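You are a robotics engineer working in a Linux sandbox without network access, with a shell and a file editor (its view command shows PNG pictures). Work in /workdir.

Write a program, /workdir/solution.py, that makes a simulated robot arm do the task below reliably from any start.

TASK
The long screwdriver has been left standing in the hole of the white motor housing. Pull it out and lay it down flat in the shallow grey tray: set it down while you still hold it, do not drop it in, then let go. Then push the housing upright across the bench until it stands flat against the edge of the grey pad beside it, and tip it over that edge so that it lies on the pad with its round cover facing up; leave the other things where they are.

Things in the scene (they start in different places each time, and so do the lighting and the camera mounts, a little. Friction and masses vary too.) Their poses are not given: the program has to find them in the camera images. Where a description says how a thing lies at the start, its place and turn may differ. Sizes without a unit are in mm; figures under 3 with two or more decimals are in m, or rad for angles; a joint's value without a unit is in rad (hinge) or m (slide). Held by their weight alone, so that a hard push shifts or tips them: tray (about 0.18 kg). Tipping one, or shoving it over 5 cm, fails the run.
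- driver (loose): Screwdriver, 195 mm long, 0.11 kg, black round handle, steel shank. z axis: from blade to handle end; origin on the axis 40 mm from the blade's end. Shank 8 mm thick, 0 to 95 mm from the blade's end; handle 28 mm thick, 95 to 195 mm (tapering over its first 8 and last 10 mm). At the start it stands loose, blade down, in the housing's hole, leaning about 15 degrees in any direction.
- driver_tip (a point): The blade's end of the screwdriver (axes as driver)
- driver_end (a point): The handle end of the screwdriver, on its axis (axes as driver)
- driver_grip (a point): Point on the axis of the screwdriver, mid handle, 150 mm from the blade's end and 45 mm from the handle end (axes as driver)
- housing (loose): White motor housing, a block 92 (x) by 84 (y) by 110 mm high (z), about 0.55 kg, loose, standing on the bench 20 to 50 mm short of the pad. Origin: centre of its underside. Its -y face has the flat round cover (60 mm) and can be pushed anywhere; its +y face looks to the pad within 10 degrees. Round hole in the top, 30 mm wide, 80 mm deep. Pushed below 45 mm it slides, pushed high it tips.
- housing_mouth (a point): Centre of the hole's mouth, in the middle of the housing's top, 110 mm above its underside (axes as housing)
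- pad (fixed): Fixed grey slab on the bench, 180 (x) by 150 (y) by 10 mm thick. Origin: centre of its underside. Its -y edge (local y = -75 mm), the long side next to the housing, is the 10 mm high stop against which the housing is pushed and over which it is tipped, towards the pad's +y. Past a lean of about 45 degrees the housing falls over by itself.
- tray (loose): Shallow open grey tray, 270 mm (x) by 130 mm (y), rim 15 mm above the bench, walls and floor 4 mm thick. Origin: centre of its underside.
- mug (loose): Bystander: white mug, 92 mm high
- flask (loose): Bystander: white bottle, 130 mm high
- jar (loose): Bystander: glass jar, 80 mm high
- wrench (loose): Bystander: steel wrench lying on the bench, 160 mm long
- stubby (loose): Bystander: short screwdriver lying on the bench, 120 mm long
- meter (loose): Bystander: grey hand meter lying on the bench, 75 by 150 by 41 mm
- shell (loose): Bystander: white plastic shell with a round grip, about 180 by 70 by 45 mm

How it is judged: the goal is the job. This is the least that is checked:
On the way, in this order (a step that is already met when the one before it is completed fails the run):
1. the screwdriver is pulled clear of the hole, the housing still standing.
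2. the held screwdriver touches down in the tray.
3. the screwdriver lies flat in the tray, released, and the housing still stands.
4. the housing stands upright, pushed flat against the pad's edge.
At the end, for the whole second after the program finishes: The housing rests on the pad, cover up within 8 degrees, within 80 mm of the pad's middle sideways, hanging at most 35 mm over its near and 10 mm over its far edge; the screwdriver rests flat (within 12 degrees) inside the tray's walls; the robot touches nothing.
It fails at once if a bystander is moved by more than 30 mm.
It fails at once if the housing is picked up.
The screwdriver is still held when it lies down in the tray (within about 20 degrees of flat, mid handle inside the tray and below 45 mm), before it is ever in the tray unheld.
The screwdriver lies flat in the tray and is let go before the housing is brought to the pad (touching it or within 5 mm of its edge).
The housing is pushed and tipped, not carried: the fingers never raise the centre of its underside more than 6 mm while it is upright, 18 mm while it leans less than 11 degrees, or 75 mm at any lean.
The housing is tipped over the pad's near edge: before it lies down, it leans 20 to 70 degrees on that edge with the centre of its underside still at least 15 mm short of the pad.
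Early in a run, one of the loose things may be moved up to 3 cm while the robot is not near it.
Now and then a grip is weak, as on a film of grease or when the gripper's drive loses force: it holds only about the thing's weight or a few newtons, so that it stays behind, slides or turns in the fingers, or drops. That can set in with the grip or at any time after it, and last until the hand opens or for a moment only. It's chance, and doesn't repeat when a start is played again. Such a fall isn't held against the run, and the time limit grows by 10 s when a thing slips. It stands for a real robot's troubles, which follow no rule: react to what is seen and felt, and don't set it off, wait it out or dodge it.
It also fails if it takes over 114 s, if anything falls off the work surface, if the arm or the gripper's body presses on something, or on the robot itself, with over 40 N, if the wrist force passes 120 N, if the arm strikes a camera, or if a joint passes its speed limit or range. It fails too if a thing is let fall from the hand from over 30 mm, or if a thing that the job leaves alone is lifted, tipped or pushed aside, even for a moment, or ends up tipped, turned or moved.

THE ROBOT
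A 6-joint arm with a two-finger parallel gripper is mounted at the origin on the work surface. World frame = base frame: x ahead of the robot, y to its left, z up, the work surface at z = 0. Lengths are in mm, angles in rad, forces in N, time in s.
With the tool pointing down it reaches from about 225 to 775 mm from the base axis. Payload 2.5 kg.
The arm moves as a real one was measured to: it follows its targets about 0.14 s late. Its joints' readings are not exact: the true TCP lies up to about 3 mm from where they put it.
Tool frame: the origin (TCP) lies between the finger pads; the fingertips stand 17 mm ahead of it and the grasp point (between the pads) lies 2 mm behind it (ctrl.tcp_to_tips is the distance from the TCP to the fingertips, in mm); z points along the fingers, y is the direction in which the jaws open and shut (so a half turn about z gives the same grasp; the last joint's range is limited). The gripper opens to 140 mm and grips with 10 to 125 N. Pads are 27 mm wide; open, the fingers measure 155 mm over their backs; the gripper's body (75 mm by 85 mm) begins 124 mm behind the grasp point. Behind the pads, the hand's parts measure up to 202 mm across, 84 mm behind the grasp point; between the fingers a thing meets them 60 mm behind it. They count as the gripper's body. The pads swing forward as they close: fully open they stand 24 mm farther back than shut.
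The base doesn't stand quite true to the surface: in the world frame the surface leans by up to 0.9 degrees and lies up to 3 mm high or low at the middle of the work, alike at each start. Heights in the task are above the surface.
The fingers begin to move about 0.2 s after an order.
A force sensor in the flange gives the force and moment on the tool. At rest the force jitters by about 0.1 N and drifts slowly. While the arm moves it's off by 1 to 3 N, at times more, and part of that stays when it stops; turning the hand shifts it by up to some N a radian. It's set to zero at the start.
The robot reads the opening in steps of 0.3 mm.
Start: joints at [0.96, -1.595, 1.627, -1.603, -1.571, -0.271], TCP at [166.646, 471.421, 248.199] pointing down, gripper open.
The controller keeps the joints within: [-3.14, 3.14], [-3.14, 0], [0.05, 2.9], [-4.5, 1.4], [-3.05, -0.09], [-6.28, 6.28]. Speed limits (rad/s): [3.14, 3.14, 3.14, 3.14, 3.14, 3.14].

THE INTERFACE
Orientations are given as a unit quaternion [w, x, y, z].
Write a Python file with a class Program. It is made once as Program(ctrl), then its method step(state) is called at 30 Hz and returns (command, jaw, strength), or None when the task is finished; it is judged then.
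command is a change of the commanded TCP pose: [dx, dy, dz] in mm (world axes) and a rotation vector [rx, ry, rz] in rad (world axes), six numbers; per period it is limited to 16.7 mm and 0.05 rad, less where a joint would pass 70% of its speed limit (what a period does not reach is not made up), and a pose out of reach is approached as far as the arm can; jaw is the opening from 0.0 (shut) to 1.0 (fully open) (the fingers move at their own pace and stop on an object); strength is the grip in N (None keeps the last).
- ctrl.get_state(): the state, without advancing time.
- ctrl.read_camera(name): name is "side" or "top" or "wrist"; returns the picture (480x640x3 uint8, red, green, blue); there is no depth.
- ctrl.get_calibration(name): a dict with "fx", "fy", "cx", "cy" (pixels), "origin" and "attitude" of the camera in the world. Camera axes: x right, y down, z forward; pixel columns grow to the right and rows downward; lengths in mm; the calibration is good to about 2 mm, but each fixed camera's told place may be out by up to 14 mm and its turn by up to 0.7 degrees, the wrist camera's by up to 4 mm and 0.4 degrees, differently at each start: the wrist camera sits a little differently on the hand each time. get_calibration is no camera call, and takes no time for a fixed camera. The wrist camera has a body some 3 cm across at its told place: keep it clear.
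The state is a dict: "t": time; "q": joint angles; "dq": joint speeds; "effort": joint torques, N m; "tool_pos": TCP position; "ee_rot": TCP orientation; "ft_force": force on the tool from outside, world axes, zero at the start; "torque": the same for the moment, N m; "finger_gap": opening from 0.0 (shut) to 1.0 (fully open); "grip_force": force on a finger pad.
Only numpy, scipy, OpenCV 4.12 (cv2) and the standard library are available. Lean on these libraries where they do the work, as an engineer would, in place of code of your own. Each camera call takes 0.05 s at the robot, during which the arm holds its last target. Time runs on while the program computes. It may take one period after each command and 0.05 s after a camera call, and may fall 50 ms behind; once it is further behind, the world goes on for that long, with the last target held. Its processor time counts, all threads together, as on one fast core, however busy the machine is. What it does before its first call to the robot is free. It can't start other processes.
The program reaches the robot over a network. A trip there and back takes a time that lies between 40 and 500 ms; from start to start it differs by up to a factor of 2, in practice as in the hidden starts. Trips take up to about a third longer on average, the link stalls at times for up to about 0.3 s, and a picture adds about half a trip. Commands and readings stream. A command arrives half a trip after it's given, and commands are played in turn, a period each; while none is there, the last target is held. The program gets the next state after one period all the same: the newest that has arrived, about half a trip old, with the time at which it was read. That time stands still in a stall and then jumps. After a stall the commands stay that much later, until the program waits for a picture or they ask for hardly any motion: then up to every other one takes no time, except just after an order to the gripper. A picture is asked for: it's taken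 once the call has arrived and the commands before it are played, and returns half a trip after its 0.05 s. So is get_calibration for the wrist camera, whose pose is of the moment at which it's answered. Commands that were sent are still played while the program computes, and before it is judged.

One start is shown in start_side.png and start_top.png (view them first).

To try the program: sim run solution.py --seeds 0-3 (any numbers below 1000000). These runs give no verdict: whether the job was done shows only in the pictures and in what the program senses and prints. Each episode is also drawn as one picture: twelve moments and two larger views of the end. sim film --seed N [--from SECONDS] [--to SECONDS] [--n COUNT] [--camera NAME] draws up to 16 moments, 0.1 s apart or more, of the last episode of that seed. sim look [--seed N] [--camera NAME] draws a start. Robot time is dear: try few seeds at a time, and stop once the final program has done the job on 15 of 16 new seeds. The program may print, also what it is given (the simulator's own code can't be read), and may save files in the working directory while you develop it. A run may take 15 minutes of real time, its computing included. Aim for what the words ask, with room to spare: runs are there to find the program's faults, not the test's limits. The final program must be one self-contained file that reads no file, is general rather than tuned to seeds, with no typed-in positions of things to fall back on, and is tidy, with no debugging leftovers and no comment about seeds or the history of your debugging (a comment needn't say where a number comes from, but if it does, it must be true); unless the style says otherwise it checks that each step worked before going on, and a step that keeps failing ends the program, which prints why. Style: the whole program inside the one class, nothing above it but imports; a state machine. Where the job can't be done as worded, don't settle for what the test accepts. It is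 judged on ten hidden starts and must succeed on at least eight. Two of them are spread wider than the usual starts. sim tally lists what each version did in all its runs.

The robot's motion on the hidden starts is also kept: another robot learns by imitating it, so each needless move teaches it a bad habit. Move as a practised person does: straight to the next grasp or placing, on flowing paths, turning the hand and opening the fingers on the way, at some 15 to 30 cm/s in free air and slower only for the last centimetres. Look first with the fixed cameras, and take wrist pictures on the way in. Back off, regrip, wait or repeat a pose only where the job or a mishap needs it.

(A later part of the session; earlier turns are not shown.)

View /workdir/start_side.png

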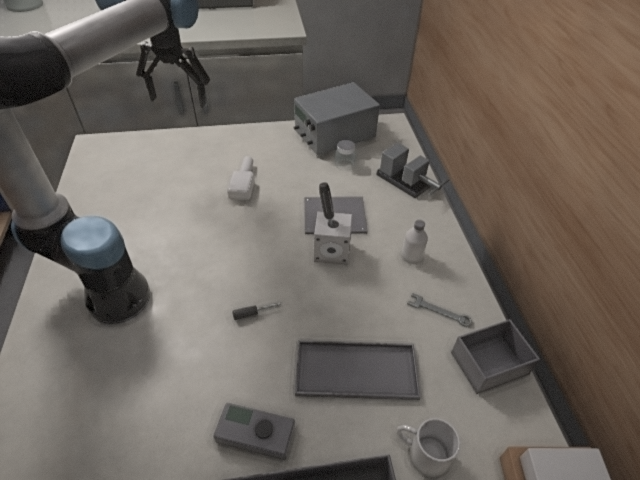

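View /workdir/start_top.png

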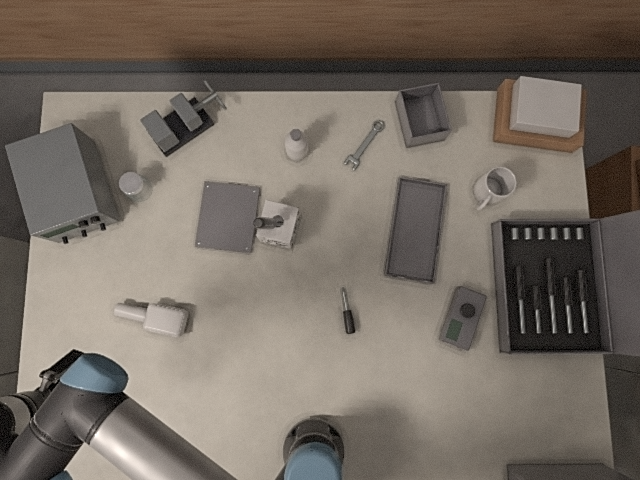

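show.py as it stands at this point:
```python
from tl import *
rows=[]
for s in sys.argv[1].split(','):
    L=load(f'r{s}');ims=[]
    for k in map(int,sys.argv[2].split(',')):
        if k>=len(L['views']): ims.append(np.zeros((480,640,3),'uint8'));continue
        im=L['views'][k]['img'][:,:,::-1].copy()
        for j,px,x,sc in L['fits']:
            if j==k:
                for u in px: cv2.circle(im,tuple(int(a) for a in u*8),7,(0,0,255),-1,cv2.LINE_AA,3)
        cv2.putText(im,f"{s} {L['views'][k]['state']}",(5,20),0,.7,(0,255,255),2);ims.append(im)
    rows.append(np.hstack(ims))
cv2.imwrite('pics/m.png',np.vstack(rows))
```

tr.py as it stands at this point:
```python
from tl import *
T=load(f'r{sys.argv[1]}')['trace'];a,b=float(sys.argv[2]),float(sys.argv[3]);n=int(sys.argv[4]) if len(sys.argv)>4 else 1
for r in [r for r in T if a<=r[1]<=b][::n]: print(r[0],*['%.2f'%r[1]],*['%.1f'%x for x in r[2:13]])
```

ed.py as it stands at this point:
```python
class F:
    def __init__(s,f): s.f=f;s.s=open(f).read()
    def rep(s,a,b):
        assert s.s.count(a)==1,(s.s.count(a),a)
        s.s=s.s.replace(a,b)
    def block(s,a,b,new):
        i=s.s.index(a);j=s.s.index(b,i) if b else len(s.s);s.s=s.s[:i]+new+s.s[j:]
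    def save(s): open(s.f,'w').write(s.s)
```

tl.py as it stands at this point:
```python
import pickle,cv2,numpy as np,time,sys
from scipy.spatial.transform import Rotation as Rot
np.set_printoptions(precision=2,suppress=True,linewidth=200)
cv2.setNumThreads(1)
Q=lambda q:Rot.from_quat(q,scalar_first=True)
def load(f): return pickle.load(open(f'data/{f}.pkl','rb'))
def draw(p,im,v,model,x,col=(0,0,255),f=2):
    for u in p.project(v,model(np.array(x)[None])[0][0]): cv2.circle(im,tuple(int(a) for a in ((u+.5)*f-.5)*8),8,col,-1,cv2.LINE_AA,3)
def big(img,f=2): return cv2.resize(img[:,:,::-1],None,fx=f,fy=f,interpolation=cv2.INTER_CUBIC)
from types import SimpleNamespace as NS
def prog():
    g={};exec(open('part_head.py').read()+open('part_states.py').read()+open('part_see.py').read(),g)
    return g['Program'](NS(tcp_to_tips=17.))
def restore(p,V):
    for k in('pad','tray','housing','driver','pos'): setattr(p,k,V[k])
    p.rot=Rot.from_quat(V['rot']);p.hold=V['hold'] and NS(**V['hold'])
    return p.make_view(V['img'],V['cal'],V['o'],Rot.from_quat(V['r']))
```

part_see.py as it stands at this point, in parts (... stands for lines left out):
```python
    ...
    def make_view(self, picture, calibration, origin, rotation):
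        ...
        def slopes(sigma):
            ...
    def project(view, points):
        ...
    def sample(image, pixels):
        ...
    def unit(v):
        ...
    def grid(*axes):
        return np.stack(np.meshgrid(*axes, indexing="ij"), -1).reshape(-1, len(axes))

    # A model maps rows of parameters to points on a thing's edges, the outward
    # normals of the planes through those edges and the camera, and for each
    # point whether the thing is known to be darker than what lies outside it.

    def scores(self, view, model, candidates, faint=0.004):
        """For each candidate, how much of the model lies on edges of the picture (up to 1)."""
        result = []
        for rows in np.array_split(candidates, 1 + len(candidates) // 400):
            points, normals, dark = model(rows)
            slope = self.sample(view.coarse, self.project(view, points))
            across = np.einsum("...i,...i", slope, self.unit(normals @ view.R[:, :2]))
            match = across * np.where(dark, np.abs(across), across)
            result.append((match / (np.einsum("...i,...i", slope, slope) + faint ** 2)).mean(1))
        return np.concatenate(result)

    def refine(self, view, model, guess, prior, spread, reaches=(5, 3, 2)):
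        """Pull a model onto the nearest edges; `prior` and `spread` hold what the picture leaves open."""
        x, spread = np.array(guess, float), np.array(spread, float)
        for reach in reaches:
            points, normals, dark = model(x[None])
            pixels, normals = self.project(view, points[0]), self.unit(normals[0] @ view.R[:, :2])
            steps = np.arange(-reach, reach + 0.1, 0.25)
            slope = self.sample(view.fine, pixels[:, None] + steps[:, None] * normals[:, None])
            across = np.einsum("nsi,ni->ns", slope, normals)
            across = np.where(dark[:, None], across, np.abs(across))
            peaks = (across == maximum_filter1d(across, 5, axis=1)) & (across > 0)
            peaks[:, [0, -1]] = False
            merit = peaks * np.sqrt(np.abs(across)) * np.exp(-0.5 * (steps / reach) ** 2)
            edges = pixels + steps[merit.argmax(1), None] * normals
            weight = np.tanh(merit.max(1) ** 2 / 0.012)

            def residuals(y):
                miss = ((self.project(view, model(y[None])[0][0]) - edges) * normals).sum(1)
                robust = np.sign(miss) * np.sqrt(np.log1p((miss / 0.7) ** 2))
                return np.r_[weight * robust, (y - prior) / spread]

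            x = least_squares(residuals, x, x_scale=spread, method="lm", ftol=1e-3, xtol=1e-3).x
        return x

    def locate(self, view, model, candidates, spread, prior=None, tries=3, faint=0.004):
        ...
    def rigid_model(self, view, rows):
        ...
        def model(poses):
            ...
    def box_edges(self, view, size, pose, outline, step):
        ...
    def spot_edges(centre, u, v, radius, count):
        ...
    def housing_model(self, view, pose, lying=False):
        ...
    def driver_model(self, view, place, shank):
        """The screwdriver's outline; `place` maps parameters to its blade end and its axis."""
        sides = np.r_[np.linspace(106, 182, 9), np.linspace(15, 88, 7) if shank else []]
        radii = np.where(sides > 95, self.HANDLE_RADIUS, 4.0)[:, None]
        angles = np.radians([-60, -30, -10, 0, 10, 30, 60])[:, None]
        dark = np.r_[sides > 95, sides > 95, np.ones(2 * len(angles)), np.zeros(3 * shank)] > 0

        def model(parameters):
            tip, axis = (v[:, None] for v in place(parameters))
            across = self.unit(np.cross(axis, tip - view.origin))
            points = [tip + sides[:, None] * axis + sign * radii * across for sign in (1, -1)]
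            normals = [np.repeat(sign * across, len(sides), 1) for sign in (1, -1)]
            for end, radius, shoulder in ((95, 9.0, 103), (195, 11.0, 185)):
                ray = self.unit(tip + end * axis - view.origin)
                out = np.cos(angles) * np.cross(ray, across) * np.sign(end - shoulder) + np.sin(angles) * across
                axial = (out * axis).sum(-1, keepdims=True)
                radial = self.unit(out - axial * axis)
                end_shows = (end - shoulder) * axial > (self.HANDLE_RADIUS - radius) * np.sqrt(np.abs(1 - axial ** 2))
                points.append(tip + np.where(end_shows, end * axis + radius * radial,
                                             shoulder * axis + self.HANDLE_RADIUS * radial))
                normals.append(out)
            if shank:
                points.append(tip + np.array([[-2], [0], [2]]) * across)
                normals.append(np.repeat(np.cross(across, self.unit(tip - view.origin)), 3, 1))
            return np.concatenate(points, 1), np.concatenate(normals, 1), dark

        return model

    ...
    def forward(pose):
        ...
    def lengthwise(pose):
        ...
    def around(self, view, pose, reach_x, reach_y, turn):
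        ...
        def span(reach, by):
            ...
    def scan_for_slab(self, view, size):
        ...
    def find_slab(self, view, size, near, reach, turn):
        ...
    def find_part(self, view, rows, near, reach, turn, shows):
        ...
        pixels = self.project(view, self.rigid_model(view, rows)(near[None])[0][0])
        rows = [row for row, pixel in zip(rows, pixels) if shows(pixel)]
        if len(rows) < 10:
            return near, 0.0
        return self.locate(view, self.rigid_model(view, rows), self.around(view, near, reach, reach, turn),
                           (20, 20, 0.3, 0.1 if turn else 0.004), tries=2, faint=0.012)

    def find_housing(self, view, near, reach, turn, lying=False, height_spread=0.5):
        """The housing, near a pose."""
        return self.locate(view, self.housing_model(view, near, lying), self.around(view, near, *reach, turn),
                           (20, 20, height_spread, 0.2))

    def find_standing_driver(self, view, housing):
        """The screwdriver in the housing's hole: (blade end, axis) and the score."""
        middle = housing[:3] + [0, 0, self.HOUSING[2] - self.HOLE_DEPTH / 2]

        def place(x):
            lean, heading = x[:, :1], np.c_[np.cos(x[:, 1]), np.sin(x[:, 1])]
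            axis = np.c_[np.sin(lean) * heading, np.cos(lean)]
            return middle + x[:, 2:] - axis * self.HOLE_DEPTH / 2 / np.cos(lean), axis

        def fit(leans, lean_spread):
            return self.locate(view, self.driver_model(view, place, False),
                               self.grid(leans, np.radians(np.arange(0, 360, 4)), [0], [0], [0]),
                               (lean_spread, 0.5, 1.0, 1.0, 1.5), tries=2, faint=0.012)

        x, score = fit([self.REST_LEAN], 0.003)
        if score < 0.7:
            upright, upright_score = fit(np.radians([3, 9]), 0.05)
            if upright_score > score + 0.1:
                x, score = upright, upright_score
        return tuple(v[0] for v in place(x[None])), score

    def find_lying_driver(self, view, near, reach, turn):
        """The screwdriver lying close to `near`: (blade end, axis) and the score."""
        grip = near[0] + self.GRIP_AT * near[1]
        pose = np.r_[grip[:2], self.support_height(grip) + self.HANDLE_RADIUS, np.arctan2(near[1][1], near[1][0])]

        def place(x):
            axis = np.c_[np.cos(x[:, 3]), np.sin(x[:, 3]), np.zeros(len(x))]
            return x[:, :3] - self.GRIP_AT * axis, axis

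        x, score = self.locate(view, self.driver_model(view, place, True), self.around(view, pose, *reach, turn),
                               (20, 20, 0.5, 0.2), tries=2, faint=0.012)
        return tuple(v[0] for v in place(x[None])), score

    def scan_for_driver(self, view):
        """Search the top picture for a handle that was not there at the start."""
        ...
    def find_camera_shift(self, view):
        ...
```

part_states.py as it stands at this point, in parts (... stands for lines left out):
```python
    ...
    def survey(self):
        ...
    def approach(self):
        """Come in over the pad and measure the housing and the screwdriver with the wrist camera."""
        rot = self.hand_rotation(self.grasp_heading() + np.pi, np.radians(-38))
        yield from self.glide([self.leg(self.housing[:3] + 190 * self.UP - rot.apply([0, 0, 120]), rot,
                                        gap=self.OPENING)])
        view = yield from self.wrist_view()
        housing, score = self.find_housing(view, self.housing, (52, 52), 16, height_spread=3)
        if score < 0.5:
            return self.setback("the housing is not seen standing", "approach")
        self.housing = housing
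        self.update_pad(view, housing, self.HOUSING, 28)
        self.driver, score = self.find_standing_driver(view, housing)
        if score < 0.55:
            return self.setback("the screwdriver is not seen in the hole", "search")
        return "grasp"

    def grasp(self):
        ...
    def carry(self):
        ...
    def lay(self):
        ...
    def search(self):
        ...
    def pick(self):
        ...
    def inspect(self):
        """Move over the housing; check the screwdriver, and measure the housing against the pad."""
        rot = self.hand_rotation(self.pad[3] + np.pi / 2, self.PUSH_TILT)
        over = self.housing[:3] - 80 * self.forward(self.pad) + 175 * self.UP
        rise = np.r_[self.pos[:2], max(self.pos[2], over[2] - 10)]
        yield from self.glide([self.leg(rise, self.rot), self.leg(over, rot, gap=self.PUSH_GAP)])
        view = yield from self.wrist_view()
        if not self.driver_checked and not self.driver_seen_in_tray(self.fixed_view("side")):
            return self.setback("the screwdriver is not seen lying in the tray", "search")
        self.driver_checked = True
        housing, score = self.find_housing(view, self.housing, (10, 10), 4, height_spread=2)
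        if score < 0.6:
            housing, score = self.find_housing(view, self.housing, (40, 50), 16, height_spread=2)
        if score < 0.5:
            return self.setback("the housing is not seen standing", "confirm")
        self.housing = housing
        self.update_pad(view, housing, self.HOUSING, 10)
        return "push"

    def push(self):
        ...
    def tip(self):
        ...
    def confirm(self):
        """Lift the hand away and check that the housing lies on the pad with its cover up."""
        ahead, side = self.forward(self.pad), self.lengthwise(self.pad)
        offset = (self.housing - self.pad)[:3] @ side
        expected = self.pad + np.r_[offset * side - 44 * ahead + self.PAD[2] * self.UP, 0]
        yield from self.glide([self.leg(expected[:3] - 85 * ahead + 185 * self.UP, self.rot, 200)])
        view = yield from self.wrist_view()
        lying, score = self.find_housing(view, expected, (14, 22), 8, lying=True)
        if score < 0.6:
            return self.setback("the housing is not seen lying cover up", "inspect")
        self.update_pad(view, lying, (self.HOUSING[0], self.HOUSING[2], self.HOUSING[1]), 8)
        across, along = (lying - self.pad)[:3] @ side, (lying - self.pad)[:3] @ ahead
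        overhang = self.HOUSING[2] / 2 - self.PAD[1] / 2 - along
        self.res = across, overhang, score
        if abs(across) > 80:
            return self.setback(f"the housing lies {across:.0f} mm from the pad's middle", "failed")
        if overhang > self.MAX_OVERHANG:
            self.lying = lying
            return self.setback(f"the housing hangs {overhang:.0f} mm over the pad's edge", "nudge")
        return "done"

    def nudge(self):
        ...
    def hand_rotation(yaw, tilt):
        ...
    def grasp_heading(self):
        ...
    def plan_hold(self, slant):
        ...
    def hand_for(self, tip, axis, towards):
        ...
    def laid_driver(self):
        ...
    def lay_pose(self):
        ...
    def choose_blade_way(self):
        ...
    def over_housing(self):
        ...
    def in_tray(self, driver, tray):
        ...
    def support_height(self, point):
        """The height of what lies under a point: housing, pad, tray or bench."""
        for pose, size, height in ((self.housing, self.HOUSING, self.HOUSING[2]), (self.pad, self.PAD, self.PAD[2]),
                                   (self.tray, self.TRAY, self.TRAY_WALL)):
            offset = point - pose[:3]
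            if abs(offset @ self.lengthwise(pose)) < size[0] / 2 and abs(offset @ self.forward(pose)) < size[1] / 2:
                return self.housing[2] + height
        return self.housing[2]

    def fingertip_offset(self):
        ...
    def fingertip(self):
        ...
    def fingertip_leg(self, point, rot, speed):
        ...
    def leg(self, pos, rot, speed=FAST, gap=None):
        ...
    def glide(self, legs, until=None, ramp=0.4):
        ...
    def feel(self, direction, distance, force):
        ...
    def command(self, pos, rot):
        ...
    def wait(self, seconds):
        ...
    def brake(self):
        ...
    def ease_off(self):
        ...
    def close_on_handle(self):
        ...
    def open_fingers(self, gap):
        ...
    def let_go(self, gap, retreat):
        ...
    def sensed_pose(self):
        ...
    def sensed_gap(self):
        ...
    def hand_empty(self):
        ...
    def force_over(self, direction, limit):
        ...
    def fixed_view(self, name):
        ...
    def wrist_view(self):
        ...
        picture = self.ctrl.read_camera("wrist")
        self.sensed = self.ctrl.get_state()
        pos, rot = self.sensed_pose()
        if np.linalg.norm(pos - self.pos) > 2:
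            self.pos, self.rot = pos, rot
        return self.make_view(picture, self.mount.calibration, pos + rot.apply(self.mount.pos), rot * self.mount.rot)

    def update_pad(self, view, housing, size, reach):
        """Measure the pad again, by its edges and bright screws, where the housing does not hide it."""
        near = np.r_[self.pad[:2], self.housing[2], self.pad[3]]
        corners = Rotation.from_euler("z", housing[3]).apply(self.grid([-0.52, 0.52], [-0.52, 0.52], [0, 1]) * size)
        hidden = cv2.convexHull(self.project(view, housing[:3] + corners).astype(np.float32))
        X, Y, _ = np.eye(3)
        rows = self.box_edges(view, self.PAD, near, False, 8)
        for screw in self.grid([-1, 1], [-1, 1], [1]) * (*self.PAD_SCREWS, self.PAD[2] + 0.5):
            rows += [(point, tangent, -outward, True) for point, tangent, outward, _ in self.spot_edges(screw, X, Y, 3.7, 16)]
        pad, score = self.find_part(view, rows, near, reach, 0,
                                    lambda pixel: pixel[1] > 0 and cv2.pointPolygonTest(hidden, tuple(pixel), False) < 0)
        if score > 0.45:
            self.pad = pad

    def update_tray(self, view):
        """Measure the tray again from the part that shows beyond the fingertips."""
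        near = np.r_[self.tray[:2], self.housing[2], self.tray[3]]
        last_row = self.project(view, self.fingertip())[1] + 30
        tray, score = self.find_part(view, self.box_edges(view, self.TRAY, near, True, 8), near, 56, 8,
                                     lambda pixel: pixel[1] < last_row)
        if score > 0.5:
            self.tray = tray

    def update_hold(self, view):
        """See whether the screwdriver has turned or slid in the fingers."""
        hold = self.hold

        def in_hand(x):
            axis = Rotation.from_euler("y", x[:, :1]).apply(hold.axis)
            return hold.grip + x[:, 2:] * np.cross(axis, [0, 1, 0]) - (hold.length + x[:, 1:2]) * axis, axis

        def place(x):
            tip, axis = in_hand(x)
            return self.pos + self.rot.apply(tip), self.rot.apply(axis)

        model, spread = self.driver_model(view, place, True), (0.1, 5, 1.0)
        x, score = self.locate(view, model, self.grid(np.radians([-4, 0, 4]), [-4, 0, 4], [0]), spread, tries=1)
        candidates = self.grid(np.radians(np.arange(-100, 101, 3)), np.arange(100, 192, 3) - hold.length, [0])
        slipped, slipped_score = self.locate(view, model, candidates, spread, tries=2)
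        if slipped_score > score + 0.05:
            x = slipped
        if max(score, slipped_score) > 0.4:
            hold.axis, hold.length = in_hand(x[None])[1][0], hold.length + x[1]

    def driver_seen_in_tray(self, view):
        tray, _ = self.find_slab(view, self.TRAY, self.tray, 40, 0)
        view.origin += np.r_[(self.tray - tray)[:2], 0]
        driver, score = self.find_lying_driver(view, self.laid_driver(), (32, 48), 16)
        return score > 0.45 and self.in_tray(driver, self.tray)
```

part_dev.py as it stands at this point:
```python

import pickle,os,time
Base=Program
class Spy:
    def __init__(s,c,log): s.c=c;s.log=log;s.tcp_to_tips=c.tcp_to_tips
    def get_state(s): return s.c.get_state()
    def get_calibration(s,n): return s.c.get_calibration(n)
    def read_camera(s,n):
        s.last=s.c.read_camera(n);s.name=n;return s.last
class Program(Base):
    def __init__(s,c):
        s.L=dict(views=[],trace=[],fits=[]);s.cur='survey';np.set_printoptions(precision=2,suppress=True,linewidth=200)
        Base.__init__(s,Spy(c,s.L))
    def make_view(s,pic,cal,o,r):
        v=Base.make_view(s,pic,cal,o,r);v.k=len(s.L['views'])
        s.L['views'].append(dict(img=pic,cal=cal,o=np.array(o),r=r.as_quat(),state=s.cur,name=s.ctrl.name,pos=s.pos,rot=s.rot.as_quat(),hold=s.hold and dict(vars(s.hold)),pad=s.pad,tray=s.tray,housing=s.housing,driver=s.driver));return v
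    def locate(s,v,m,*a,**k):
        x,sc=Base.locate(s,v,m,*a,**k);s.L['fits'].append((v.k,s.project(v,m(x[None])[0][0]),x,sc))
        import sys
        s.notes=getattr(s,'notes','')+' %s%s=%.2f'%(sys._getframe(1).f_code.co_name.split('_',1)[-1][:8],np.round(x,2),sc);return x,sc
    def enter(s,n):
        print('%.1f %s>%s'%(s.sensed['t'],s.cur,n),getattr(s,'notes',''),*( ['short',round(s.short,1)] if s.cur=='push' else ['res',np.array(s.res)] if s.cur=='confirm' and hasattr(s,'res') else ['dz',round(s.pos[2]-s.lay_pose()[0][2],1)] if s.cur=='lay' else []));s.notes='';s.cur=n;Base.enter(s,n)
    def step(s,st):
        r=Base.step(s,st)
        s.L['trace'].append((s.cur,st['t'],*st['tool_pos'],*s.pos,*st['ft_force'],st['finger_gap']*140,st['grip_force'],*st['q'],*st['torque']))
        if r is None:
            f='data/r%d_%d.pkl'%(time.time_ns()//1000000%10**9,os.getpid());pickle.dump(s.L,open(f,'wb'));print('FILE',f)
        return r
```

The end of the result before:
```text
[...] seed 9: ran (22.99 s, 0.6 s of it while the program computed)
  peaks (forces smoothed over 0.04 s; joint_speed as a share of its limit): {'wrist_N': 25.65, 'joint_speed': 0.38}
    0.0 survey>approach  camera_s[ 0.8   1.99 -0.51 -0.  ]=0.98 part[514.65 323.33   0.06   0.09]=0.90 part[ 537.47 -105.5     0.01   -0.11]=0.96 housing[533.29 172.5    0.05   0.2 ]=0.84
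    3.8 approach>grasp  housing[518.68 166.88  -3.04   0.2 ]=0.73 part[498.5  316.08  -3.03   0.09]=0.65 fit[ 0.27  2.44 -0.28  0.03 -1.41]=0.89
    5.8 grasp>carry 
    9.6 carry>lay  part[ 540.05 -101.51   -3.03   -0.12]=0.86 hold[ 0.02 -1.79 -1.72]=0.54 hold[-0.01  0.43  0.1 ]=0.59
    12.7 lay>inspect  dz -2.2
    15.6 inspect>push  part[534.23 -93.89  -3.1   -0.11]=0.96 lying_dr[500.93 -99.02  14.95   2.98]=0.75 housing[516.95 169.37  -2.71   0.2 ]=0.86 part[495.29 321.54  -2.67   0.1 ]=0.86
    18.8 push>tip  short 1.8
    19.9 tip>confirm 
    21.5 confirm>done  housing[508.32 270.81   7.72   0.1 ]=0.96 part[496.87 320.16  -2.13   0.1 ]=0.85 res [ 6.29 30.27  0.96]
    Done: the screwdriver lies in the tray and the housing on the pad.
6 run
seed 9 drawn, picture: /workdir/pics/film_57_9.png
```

```bash
cd /workdir; python3 show.py 1,6,8 2,3,4,5; python3 tr.py 6 9 16 5
```

View /workdir/pics/m.png

```bash
cd /workdir; sim film --seed 6 --from 6 --to 18 --n 16
```

```text
carry 9.03 583.5 -297.4 225.9 578.7 -319.0 222.8 1.9 -2.1 1.6 25.8 35.8
lay 9.68 578.7 -318.9 222.7 579.6 -318.8 222.2 2.0 -2.9 1.4 25.8 35.8
lay 9.81 578.7 -318.9 222.7 587.3 -317.7 216.6 2.1 -2.9 1.4 25.8 35.8
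lay 9.94 578.8 -318.9 222.6 599.2 -315.9 207.9 1.8 -2.8 1.1 25.8 35.8
lay 10.18 584.5 -318.2 218.6 611.2 -314.2 199.1 1.2 -2.7 2.2 25.8 35.8
lay 10.32 594.0 -316.8 211.6 623.2 -312.4 190.4 0.5 -2.6 1.1 25.8 35.8
lay 10.48 605.2 -315.1 203.3 635.3 -310.6 181.6 1.6 -1.5 1.7 25.8 35.8
lay 10.68 619.0 -313.0 193.3 647.3 -308.9 172.8 1.5 -3.1 1.1 25.8 35.8
lay 10.83 626.6 -311.9 187.8 659.3 -307.1 164.0 1.1 -3.3 1.8 25.8 35.8
lay 11.01 637.8 -310.3 179.6 671.4 -305.3 155.3 0.9 -2.0 1.8 25.8 35.8
lay 11.17 649.2 -308.6 171.3 683.4 -303.5 146.5 2.5 -2.7 2.0 25.8 35.8
lay 11.34 661.8 -306.7 162.1 695.5 -301.8 137.7 1.3 -2.4 2.1 25.8 35.8
lay 11.51 673.8 -305.0 153.3 707.5 -300.0 128.9 1.4 -2.7 2.1 25.8 35.8
lay 11.68 685.8 -303.2 144.5 719.2 -298.3 120.2 1.9 -3.2 1.9 25.8 35.8
lay 11.84 697.9 -301.4 135.8 721.0 -298.0 114.0 2.1 -2.7 1.5 25.8 35.8
lay 12.00 709.3 -299.7 127.4 708.3 -299.8 110.8 0.5 -2.7 1.9 25.8 35.8
lay 12.17 719.5 -298.2 119.0 694.3 -301.7 106.0 2.1 -2.4 1.4 25.8 35.8
lay 12.22 720.7 -297.9 116.7 681.2 -303.6 99.1 2.0 -2.5 1.7 25.8 35.8
lay 12.51 705.3 -300.1 109.7 669.3 -305.3 90.3 1.6 -2.7 1.2 25.8 35.8
lay 12.68 694.4 -301.7 105.8 658.9 -306.7 79.7 1.6 -2.6 1.6 25.8 35.8
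lay 12.78 686.8 -302.8 102.1 650.2 -308.0 67.6 2.1 -3.0 1.5 25.8 35.8
lay 13.01 670.2 -305.2 90.8 643.4 -308.9 54.3 2.5 -2.6 5.6 25.8 35.9
lay 13.17 660.4 -306.7 81.3 638.1 -309.7 41.0 3.5 -1.7 5.7 25.8 35.5
lay 13.33 651.1 -307.9 68.6 635.6 -310.0 34.2 2.1 -3.4 1.2 25.8 35.3
lay 13.50 644.1 -308.8 55.4 635.5 -310.0 33.0 1.2 -2.3 1.2 25.8 35.3
lay 13.67 638.7 -309.6 42.3 635.5 -310.0 31.0 1.7 -2.8 1.4 25.8 35.3
lay 13.82 636.0 -309.9 35.2 635.5 -310.0 29.7 1.5 -2.6 1.7 25.8 35.3
lay 13.99 635.4 -310.0 32.8 635.5 -310.0 28.9 1.6 -2.4 1.4 25.8 35.3
lay 14.15 635.4 -310.0 30.9 635.5 -310.0 27.3 1.6 -2.4 1.8 25.8 35.3
lay 14.33 635.4 -310.0 29.5 635.5 -310.0 25.9 1.7 -2.2 1.4 25.8 35.3
lay 14.49 635.4 -310.0 28.6 635.5 -310.0 24.7 1.7 -2.3 2.1 25.8 35.3
lay 14.59 635.4 -310.0 27.7 635.5 -310.0 23.6 1.5 -2.1 2.0 25.8 35.3
lay 14.78 635.4 -310.0 26.0 635.5 -310.0 22.8 1.4 -2.4 1.9 25.8 35.3
lay 14.99 635.4 -310.0 24.9 635.5 -310.0 21.1 1.6 -2.2 2.3 25.8 35.3
lay 15.17 635.5 -310.0 24.2 635.5 -310.0 20.1 0.7 -2.1 4.5 25.8 36.8
lay 15.29 635.7 -310.1 24.0 635.5 -310.0 20.1 0.1 -1.9 8.0 25.8 38.5
lay 15.50 636.3 -310.4 23.4 635.7 -310.1 24.0 -2.1 -0.9 18.9 25.8 44.7
lay 15.66 636.8 -310.6 23.2 635.7 -310.1 24.0 -3.7 0.0 25.2 25.8 48.0
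inspect 15.84 637.0 -310.7 23.2 635.7 -310.1 25.5 -0.3 -0.4 22.2 25.8 46.8
inspect 16.00 636.1 -310.3 24.1 635.7 -310.1 48.8 2.9 -3.1 4.5 25.8 37.1
```

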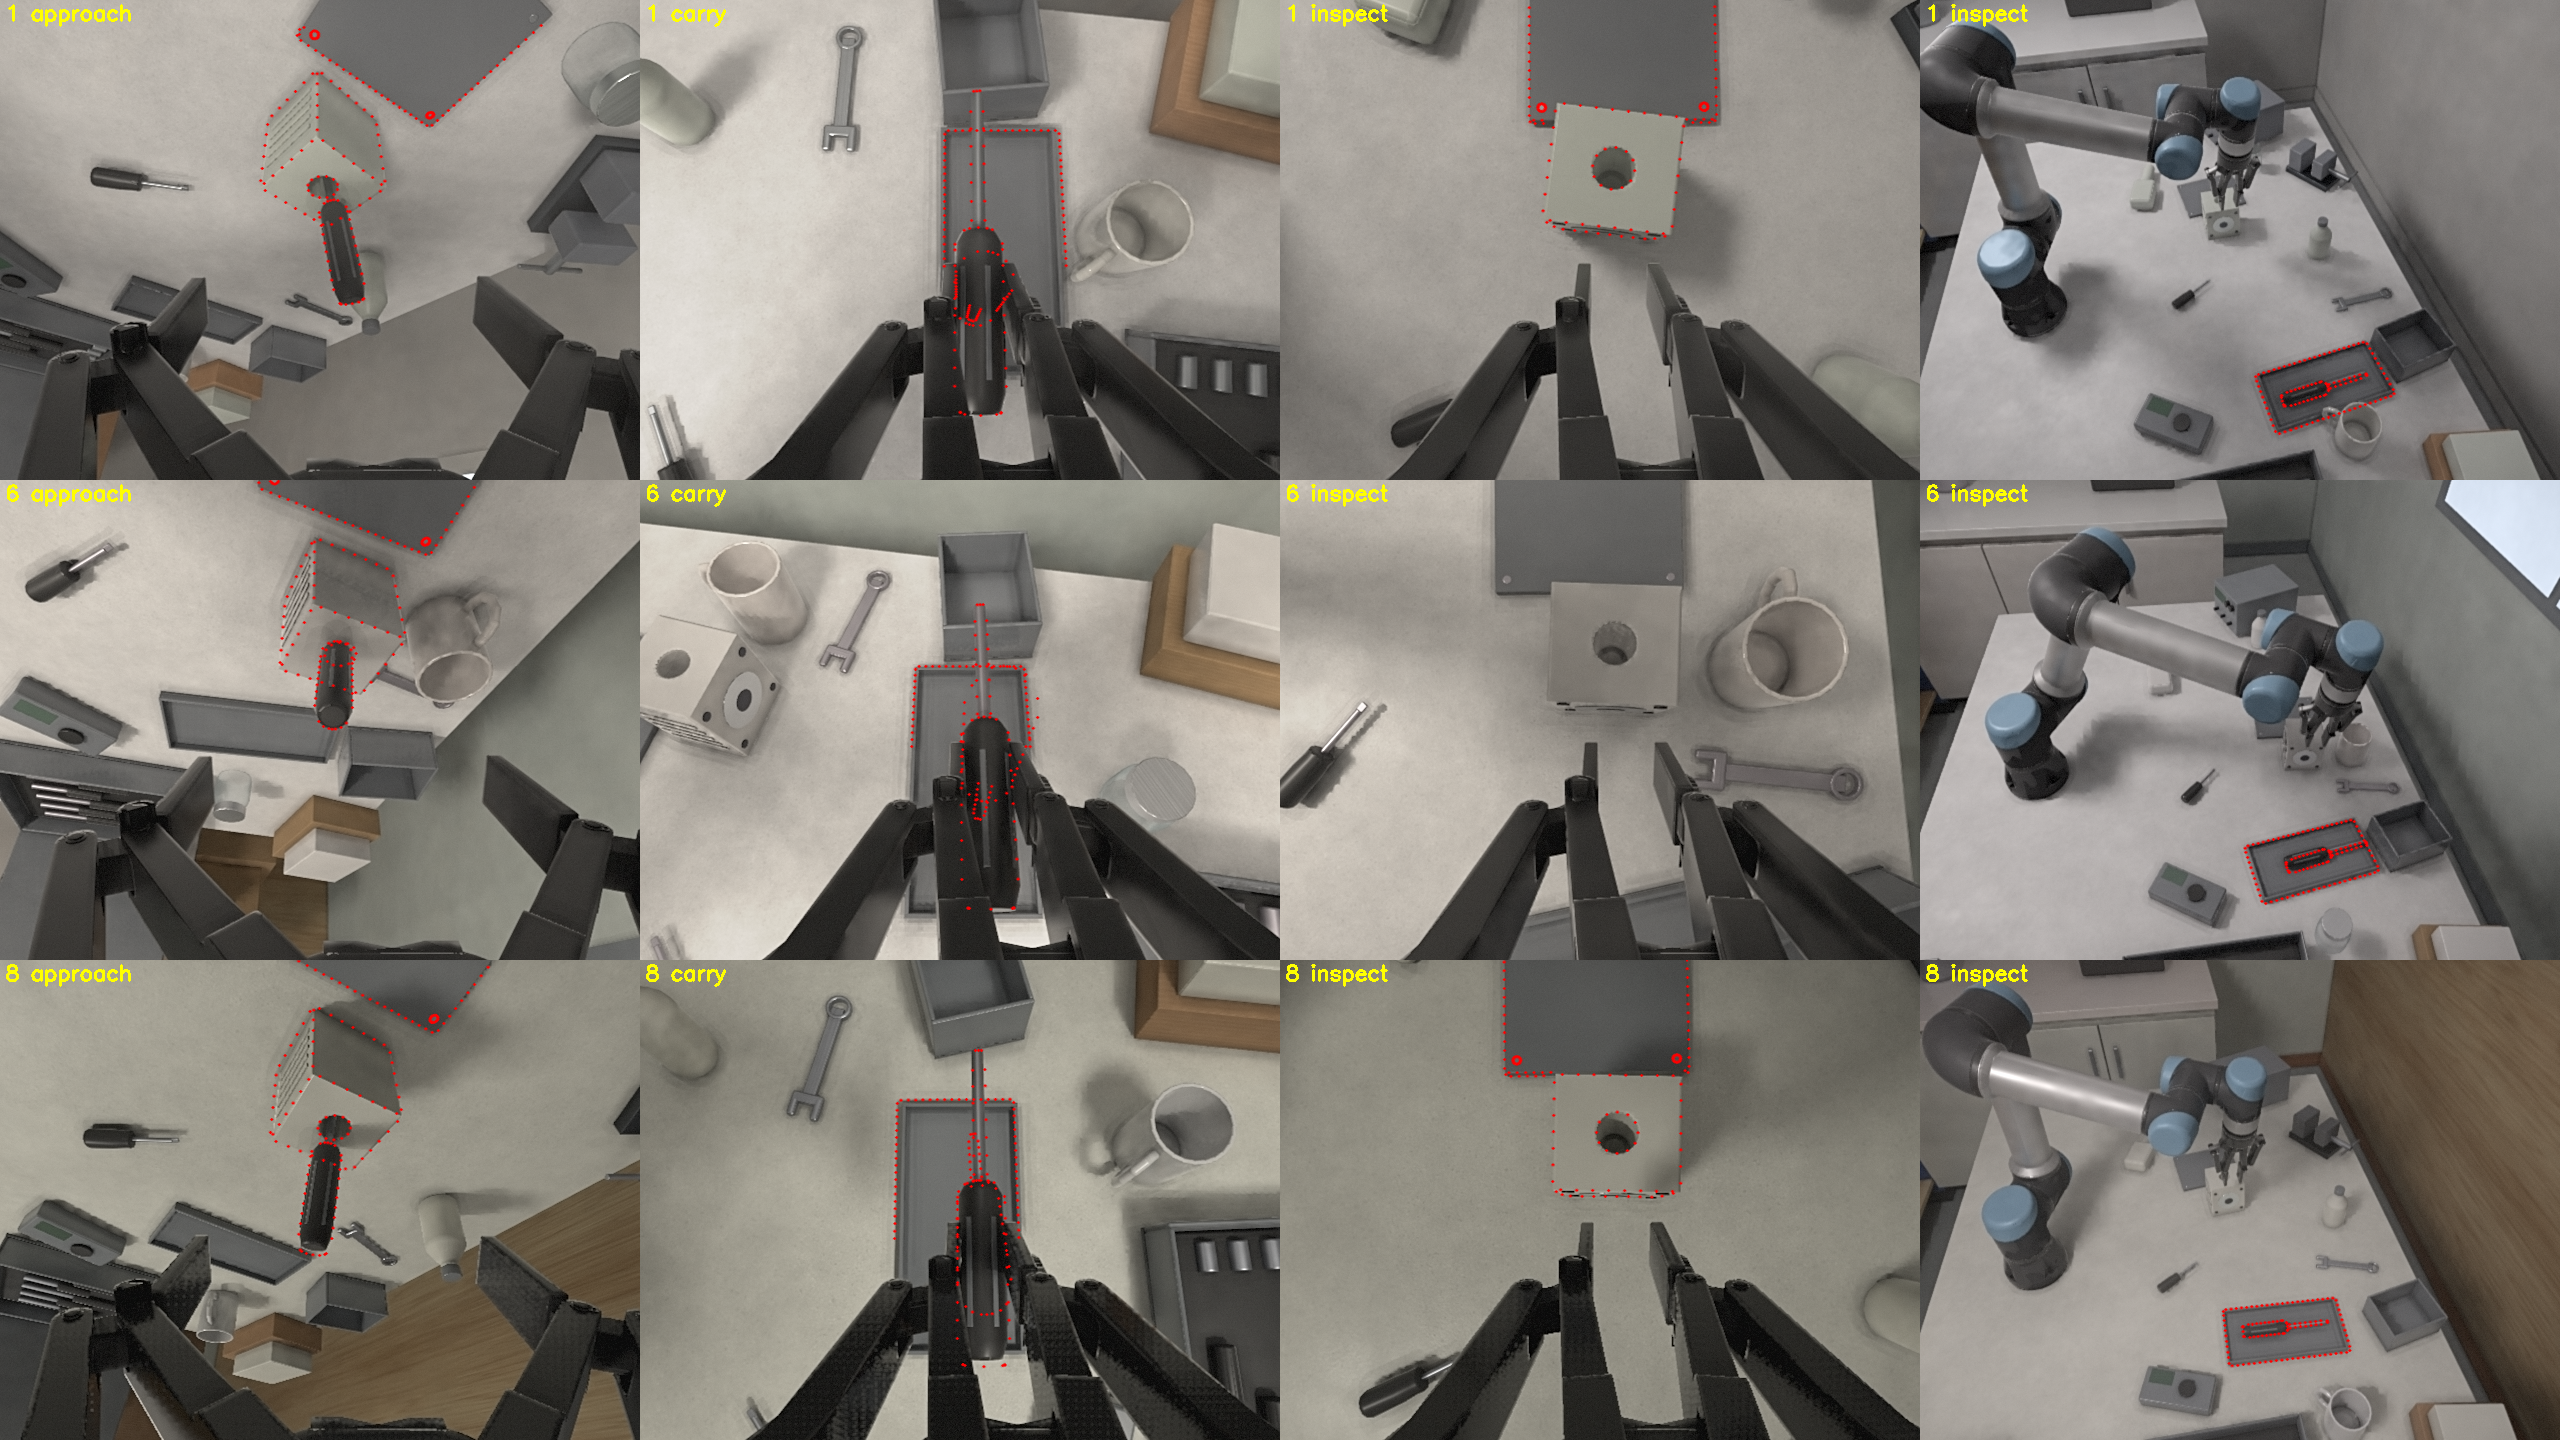

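```text
picture: /workdir/pics/part_0_6.png
```

```bash
cd /workdir; cat > t6.py <<'E'
from tl import *
p=prog();ims=[]
for s in(8,6,0,9,2,1,3,4,7,10):
    L=load(f'r{s}');V=L['views'];v=restore(p,V[2]);F=[f for f in L['fits'] if f[0]==2];h=F[0][2];m=p.housing_model(v,h)
    ray=p.unit(h[:3]+[0,0,90]-v.origin);out=[]
    for z in np.arange(-6,7,2.):
        g=h+np.r_[ray*(z-h[2])/ray[2],0];x=p.refine(v,m,g,g,(20,20,.05,.2),(3,2));p.housing=x
        out.append((z,p.scores(v,m,x[None])[0],p.find_standing_driver(v,x)[1]))
    print(s,h[2].round(1),[f[2][2].round(1) for f in L['fits'] if f[0]==len(V)-1][-1],' '.join('%d:%.2f/%.2f'%o for o in out))
    im=big(V[2]['img'],4);draw(p,im,v,m,h,f=4);ims.append(im[100:1250,1000:1700])
cv2.imwrite('pics/m.png',np.hstack(ims[:3]))
E
python3 t6.py
```

View /workdir/pics/m.png

```text
8 3.9 -2.1 -6:0.77/0.97 -4:0.77/0.96 -2:0.77/0.95 0:0.81/0.92 2:0.84/0.77 4:0.84/0.72 6:0.83/0.76
6 -1.1 1.3 -6:0.75/0.97 -4:0.75/0.97 -2:0.75/0.97 0:0.74/0.97 2:0.72/0.96 4:0.70/0.83 6:0.68/0.76
0 -1.2 -1.3 -6:0.74/0.77 -4:0.77/0.75 -2:0.77/0.73 0:0.75/0.71 2:0.80/0.69 4:0.80/0.68 6:0.78/0.66
9 -3.0 -2.1 -6:0.74/0.88 -4:0.72/0.89 -2:0.75/0.90 0:0.76/0.91 2:0.76/0.90 4:0.73/0.69 6:0.70/0.71
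2 2.2 0.9 -6:0.79/0.89 -4:0.73/0.89 -2:0.72/0.89 0:0.78/0.89 2:0.79/0.89 4:0.78/0.89 6:0.76/0.88
1 -1.6 -2.4 -6:0.81/0.96 -4:0.81/0.95 -2:0.80/0.94 0:0.81/0.92 2:0.81/0.89 4:0.80/0.86 6:0.79/0.79
3 -0.5 -2.6 -6:0.73/0.95 -4:0.76/0.95 -2:0.78/0.94 0:0.75/0.93 2:0.78/0.91 4:0.79/0.67 6:0.76/0.60
4 -0.8 -0.4 -6:0.78/0.72 -4:0.79/0.93 -2:0.81/0.92 0:0.81/0.90 2:0.78/0.87 4:0.78/0.81 6:0.79/0.77
7 -3.2 -2.2 -6:0.83/0.88 -4:0.84/0.87 -2:0.85/0.86 0:0.85/0.84 2:0.84/0.76 4:0.82/0.75 6:0.77/0.63
10 -3.4 -4.1 -6:0.85/0.90 -4:0.85/0.89 -2:0.84/0.88 0:0.82/0.80 2:0.79/0.76 4:0.79/0.72 6:0.78/0.68
```

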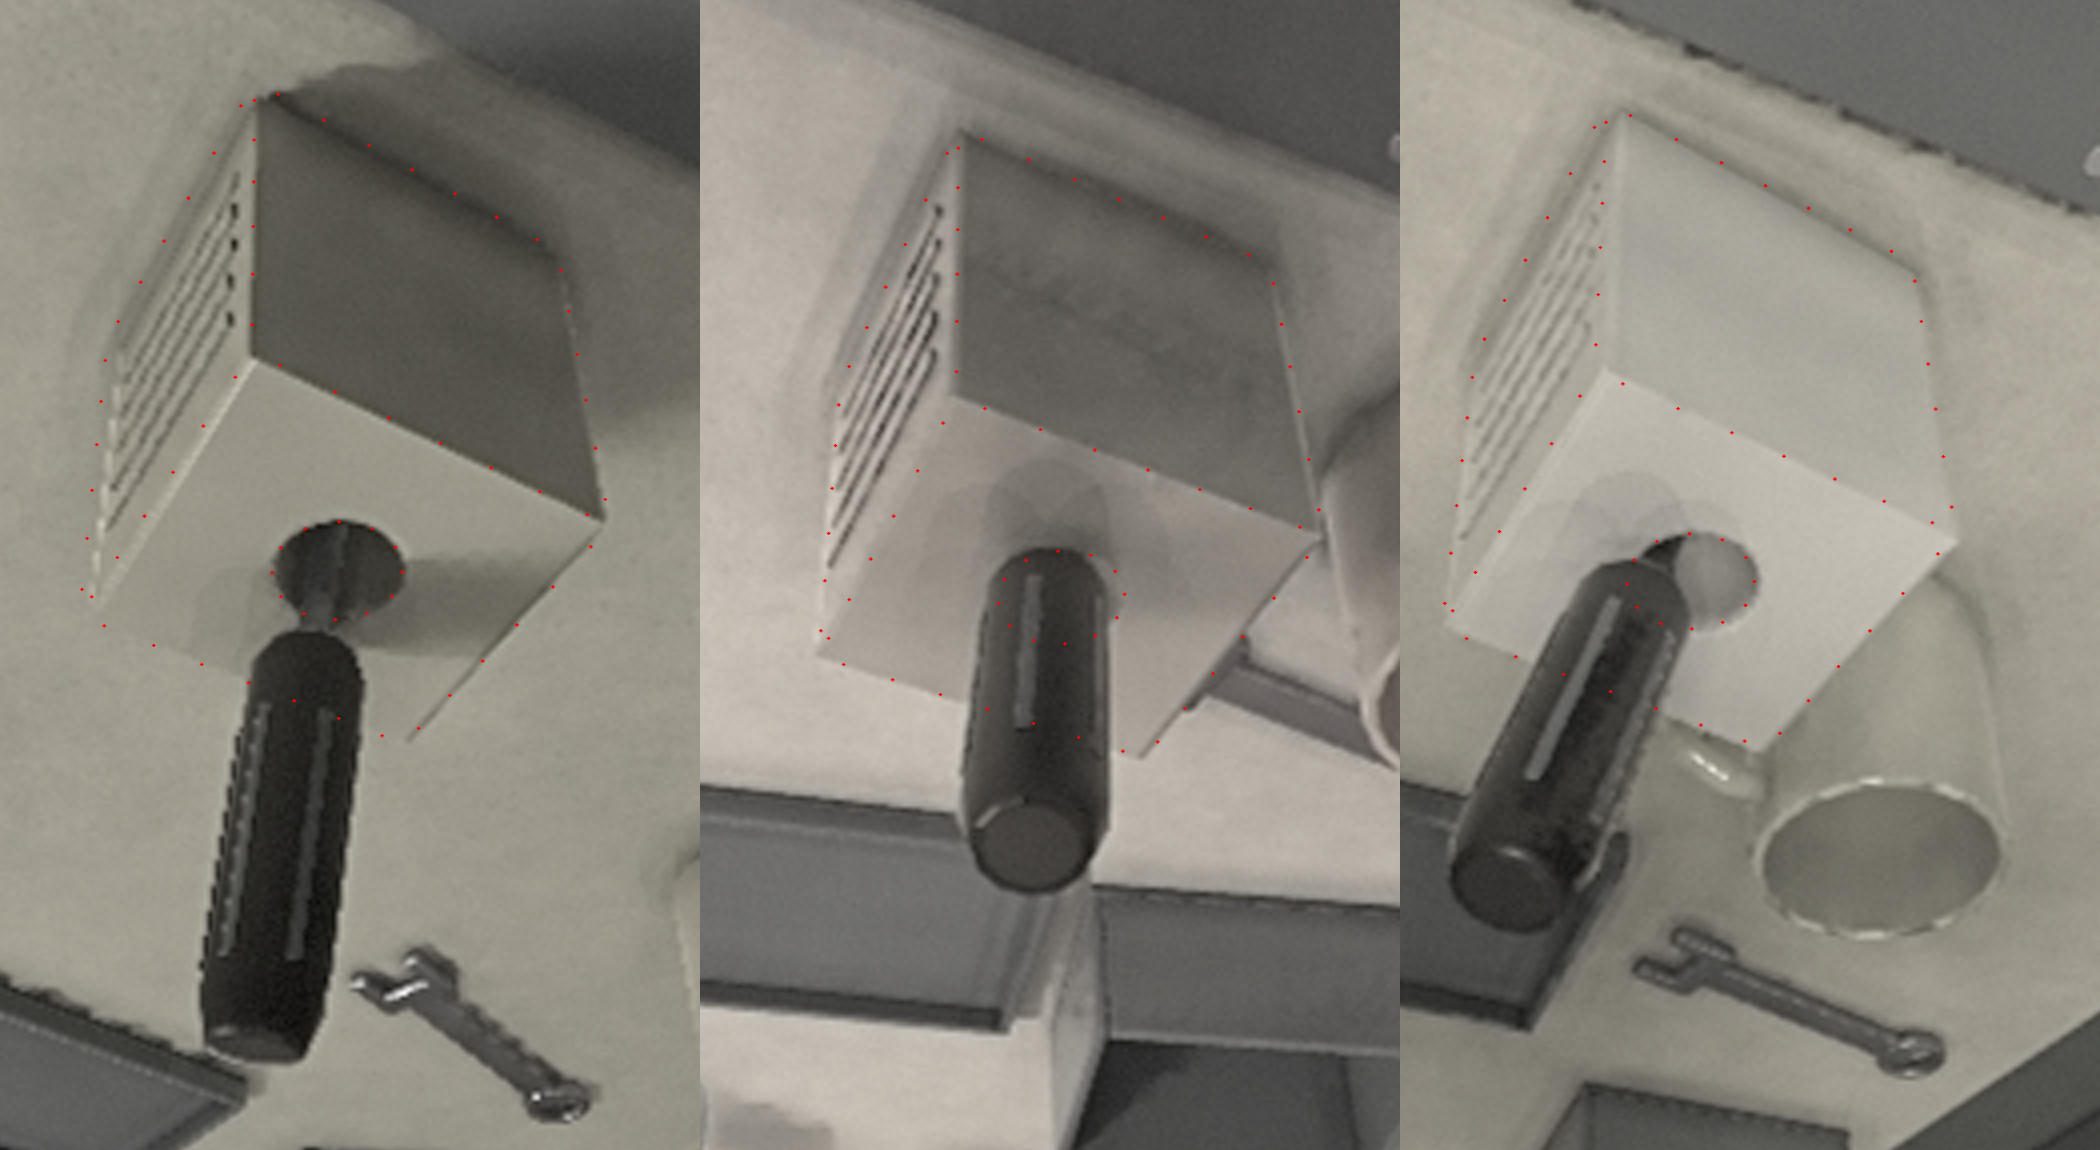

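```bash
cd /workdir; python3 - <<'E'
from ed import F
f=F('part_see.py')
f.block("    def scores(","    def refine(",'''    def matches(self, view, model, candidates, faint):
        """For each candidate's points, their pixels and how well an edge of the picture fits there (up to 1)."""
        points, normals, dark = model(candidates)
        pixels = self.project(view, points)
        slope = self.sample(view.coarse, pixels)
        across = np.einsum("...i,...i", slope, self.unit(normals @ view.R[:, :2]))
        match = across * np.where(dark, np.abs(across), across)
        return pixels, match / (np.einsum("...i,...i", slope, slope) + faint ** 2)

    def scores(self, view, model, candidates, faint):
        """For each candidate, the share of the model that lies on edges of the picture."""
        return np.concatenate([self.matches(view, model, rows, faint)[1].mean(1)
                               for rows in np.array_split(candidates, 1 + len(candidates) // 400)])

    def evidence(self, view, model, candidates, last_row=np.inf):
        """For each candidate, the length of outline seen above `last_row`, less what is missed there."""
        pixels, match = self.matches(view, model, candidates, 0.012)
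        spacing = np.pad(np.linalg.norm(np.diff(pixels, axis=1), axis=2), ((0, 0), (1, 1)), mode="edge")
        length = np.minimum(np.minimum(spacing[:, 1:], spacing[:, :-1]), 15)
        return (length * (pixels[..., 1] < last_row) * (match - 0.3)).sum(1)

''')
f.rep("np.linspace(15, 88, 7) if shank else []]","np.linspace(3, 90, shank)]")
f.rep('its blade end and its axis."""\n        sides','its blade end and its axis.\n\n        `shank` is the number of points on each side of the shank.\n        """\n        sides')
f.rep("np.zeros(3 * shank)]","np.zeros(3 if shank else 0)]")
f.rep("np.array([[-2], [0], [2]])","np.array([[-3], [0], [3]])")
f.rep("view, place, False)","view, place, 0)");f.rep("view, place, True)","view, place, 7)")
f.block("    def find_housing(","    def find_standing",'''    def on_bench(self, pose, height=0.0):
        """`pose` put at a height above the bench, which is not quite level in the robot's frame."""
        return np.r_[pose[:2], self.BENCH @ np.r_[pose[:2], 1] + height, pose[3:]]

    def find_housing(self, view, near, reach, turn, lying=False, height_spread=0.5):
        """The housing, near a pose."""
        height = self.PAD[2] if lying else 0.0
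        near = self.on_bench(near, height)
        return self.locate(view, self.housing_model(view, near, lying), self.around(view, near, *reach, turn),
                           (20, 20, height_spread, 0.2), lambda x: self.on_bench(x, height))

''')
f.rep("pose = np.r_[grip[:2], self.support_height(grip) + self.HANDLE_RADIUS, np.arctan2(near[1][1], near[1][0])]",
"pose = self.on_bench(np.r_[grip, np.arctan2(near[1][1], near[1][0])], self.support_height(grip) + self.HANDLE_RADIUS)")
f.save()
f=F('part_states.py')
f.rep("16, height_spread=3)","16)")
f.rep("return self.housing[2] + height\n        return self.housing[2]","return height\n        return 0.0")
f.rep("near = np.r_[self.tray[:2], self.housing[2], self.tray[3]]","near = self.tray = self.on_bench(self.tray)")
f.rep("near = np.r_[self.pad[:2], self.housing[2], self.pad[3]]","near = np.r_[self.pad[:2], housing[2] - (self.PAD[2] if lying else 0), self.pad[3]]")
f.rep("def update_pad(self, view, housing, size, reach):","def update_pad(self, view, housing, reach, lying=False):")
f.rep("        corners = Rotation.from_euler(\"z\", housing[3])","        size = np.take(self.HOUSING, [0, 2, 1]) if lying else self.HOUSING\n        corners = Rotation.from_euler(\"z\", housing[3])")
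f.rep("self.update_pad(view, lying, (self.HOUSING[0], self.HOUSING[2], self.HOUSING[1]), 8)","self.update_pad(view, lying, 8, lying=True)")
f.rep("8, lying=True)\n        if score","8, lying=True, height_spread=2)\n        if score")
f.s=f.s.replace("housing, self.HOUSING, 28","housing, 28").replace("housing, self.HOUSING, 10","housing, 10")
f.block("        model, spread = self.driver_model(view, place, True)","    def driver_seen_in_tray",'''        candidates = self.grid(np.radians(np.arange(-100, 71, 2)), np.arange(100, 192, 3) - hold.length, [0])
        model = self.driver_model(view, place, 15)
        evidence = self.evidence(view, model, candidates, self.project(view, self.fingertip())[1])
        unmoved = (np.abs(candidates[:, 0]) < np.radians(7)) & (np.abs(candidates[:, 1]) < 8)
        best = np.argmax(evidence + 10 * unmoved)
        self.ev = evidence[unmoved].max(), evidence[~unmoved].max()
        if unmoved[best]:
            x = self.refine(view, model, candidates[best], np.zeros(3), (0.05, 4, 1.5), (3, 2))
        else:       # the side camera faces the plane in which it swings
            side = self.side_view()
            x = candidates[np.argmax(evidence + 2 * self.evidence(side, self.driver_model(side, place, 15), candidates))]
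        self.hx = x
        hold.axis, hold.length = in_hand(x[None])[1][0], hold.length + x[1]

    def side_view(self):
        """A side picture, with the camera's place corrected by where it sees the tray."""
        view = self.fixed_view("side")
        tray, _ = self.find_slab(view, self.TRAY, self.tray, 40, 0)
        view.origin += np.r_[(self.tray - tray)[:2], 0]
        return view

''')
f.rep('''    def driver_seen_in_tray(self, view):
        tray, _ = self.find_slab(view, self.TRAY, self.tray, 40, 0)
        view.origin += np.r_[(self.tray - tray)[:2], 0]
        driver, score = self.find_lying_driver(view,''','''    def driver_seen_in_tray(self):
        driver, score = self.find_lying_driver(self.side_view(),''')
f.rep('self.driver_seen_in_tray(self.fixed_view("side"))','self.driver_seen_in_tray()')
f.save()
f=F('part_head.py')
f.rep("    OPEN_TIPS","    BENCH = np.array([0.016, -0.001, -10.0])    # the base's lean: bench z from x, y, 1, as the wrist camera measures it\n    OPEN_TIPS")
f.save()
f=F('part_dev.py')
f.rep("if s.cur=='lay' else []","if s.cur=='lay' else ['ev',np.array(s.ev),s.hx] if s.cur=='carry' and hasattr(s,'hx') else []")
f.rep("        x,sc=Base.locate","        x,sc=Base.locate")
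f.rep("    def enter(s,n):","""    def update_hold(s,v):
        Base.update_hold(s,v);ax=s.rot.apply(s.hold.axis);tip=s.pos+s.rot.apply(s.hold.grip)-s.hold.length*ax
        for w in {id(v):v,id(s.lastv):s.lastv}.values(): s.L['fits'].append((w.k,s.project(w,s.driver_model(w,lambda x:(tip[None],ax[None]),15)(0)[0][0]),s.hx,0))
    def enter(s,n):""")
f.rep("v.k=len","s.lastv=v;v.k=len")
f.save()
E
cat > t7.py <<'E'
from tl import *
p=prog()
class X(Exception):pass
def sv(): raise X
p.side_view=sv
for s in(0,1,2,3,4,5,6,7,8,9,10):
    L=load(f'r{s}');V=L['views'];v=restore(p,V[3]);t=time.time()
    try: p.update_hold(v);print(s,np.array(p.ev),np.degrees(p.hx[0]).round(1),p.hx[1:],round(time.time()-t,2),end=' ')
    except X: print(s,'SLIP',p.ev,end=' ')
    v=restore(p,V[2]);h,sc=p.find_housing(v,p.housing,(52,52),16);print(h,round(sc,2),round(p.find_standing_driver(v,h)[1],2))
E
OMP_NUM_THREADS=1 python3 t7.py
```

```text
0 [146.85 156.72] 2.7 [ 0.52 -2.09] 0.17 [600.87 118.31  -0.83   0.02] 0.74 0.72
1 [84.83 87.22] 3.4 [-1.  -0.1] 0.12 [503.63 188.44  -2.14   0.  ] 0.81 0.94
2 [139.18 112.54] 2.9 [ 1.48 -3.71] 0.11 [613.01 146.92  -0.13   0.03] 0.78 0.89
3 [197.82 200.75] 5.1 [ 0.1 -0.4] 0.1 [446.41 132.08  -2.59  -0.07] 0.78 0.94
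4 [129.21 106.  ] 2.7 [ 0.04 -0.81] 0.11 [622.13 207.71  -0.37   0.3 ] 0.81 0.9
5 [187.45 182.18] 2.2 [ 0.49 -1.81] 0.11 [522.9   -2.62  -1.43  -0.34] 0.8 0.95
6 [120.48 109.04] 0.6 [-3.86  2.33] 0.11 [677.44 -26.98   0.77  -0.1 ] 0.74 0.97
7 [197.23 175.87] 0.8 [0.82 1.36] 0.09 [558.17   5.2   -1.5   -0.05] 0.85 0.86
8 [220.38 208.03] -6.8 [ 4.82 -0.7 ] 0.12 [506.69 136.82  -1.91   0.1 ] 0.77 0.95
9 [166.71 144.11] 2.4 [-1.67 -2.43] 0.09 [518.19 167.69  -2.03   0.2 ] 0.76 0.9
10 [199.56 179.32] 0.0 [-0.76  0.12] 0.13 [440.18 -53.13  -3.07  -0.18] 0.85 0.89
```

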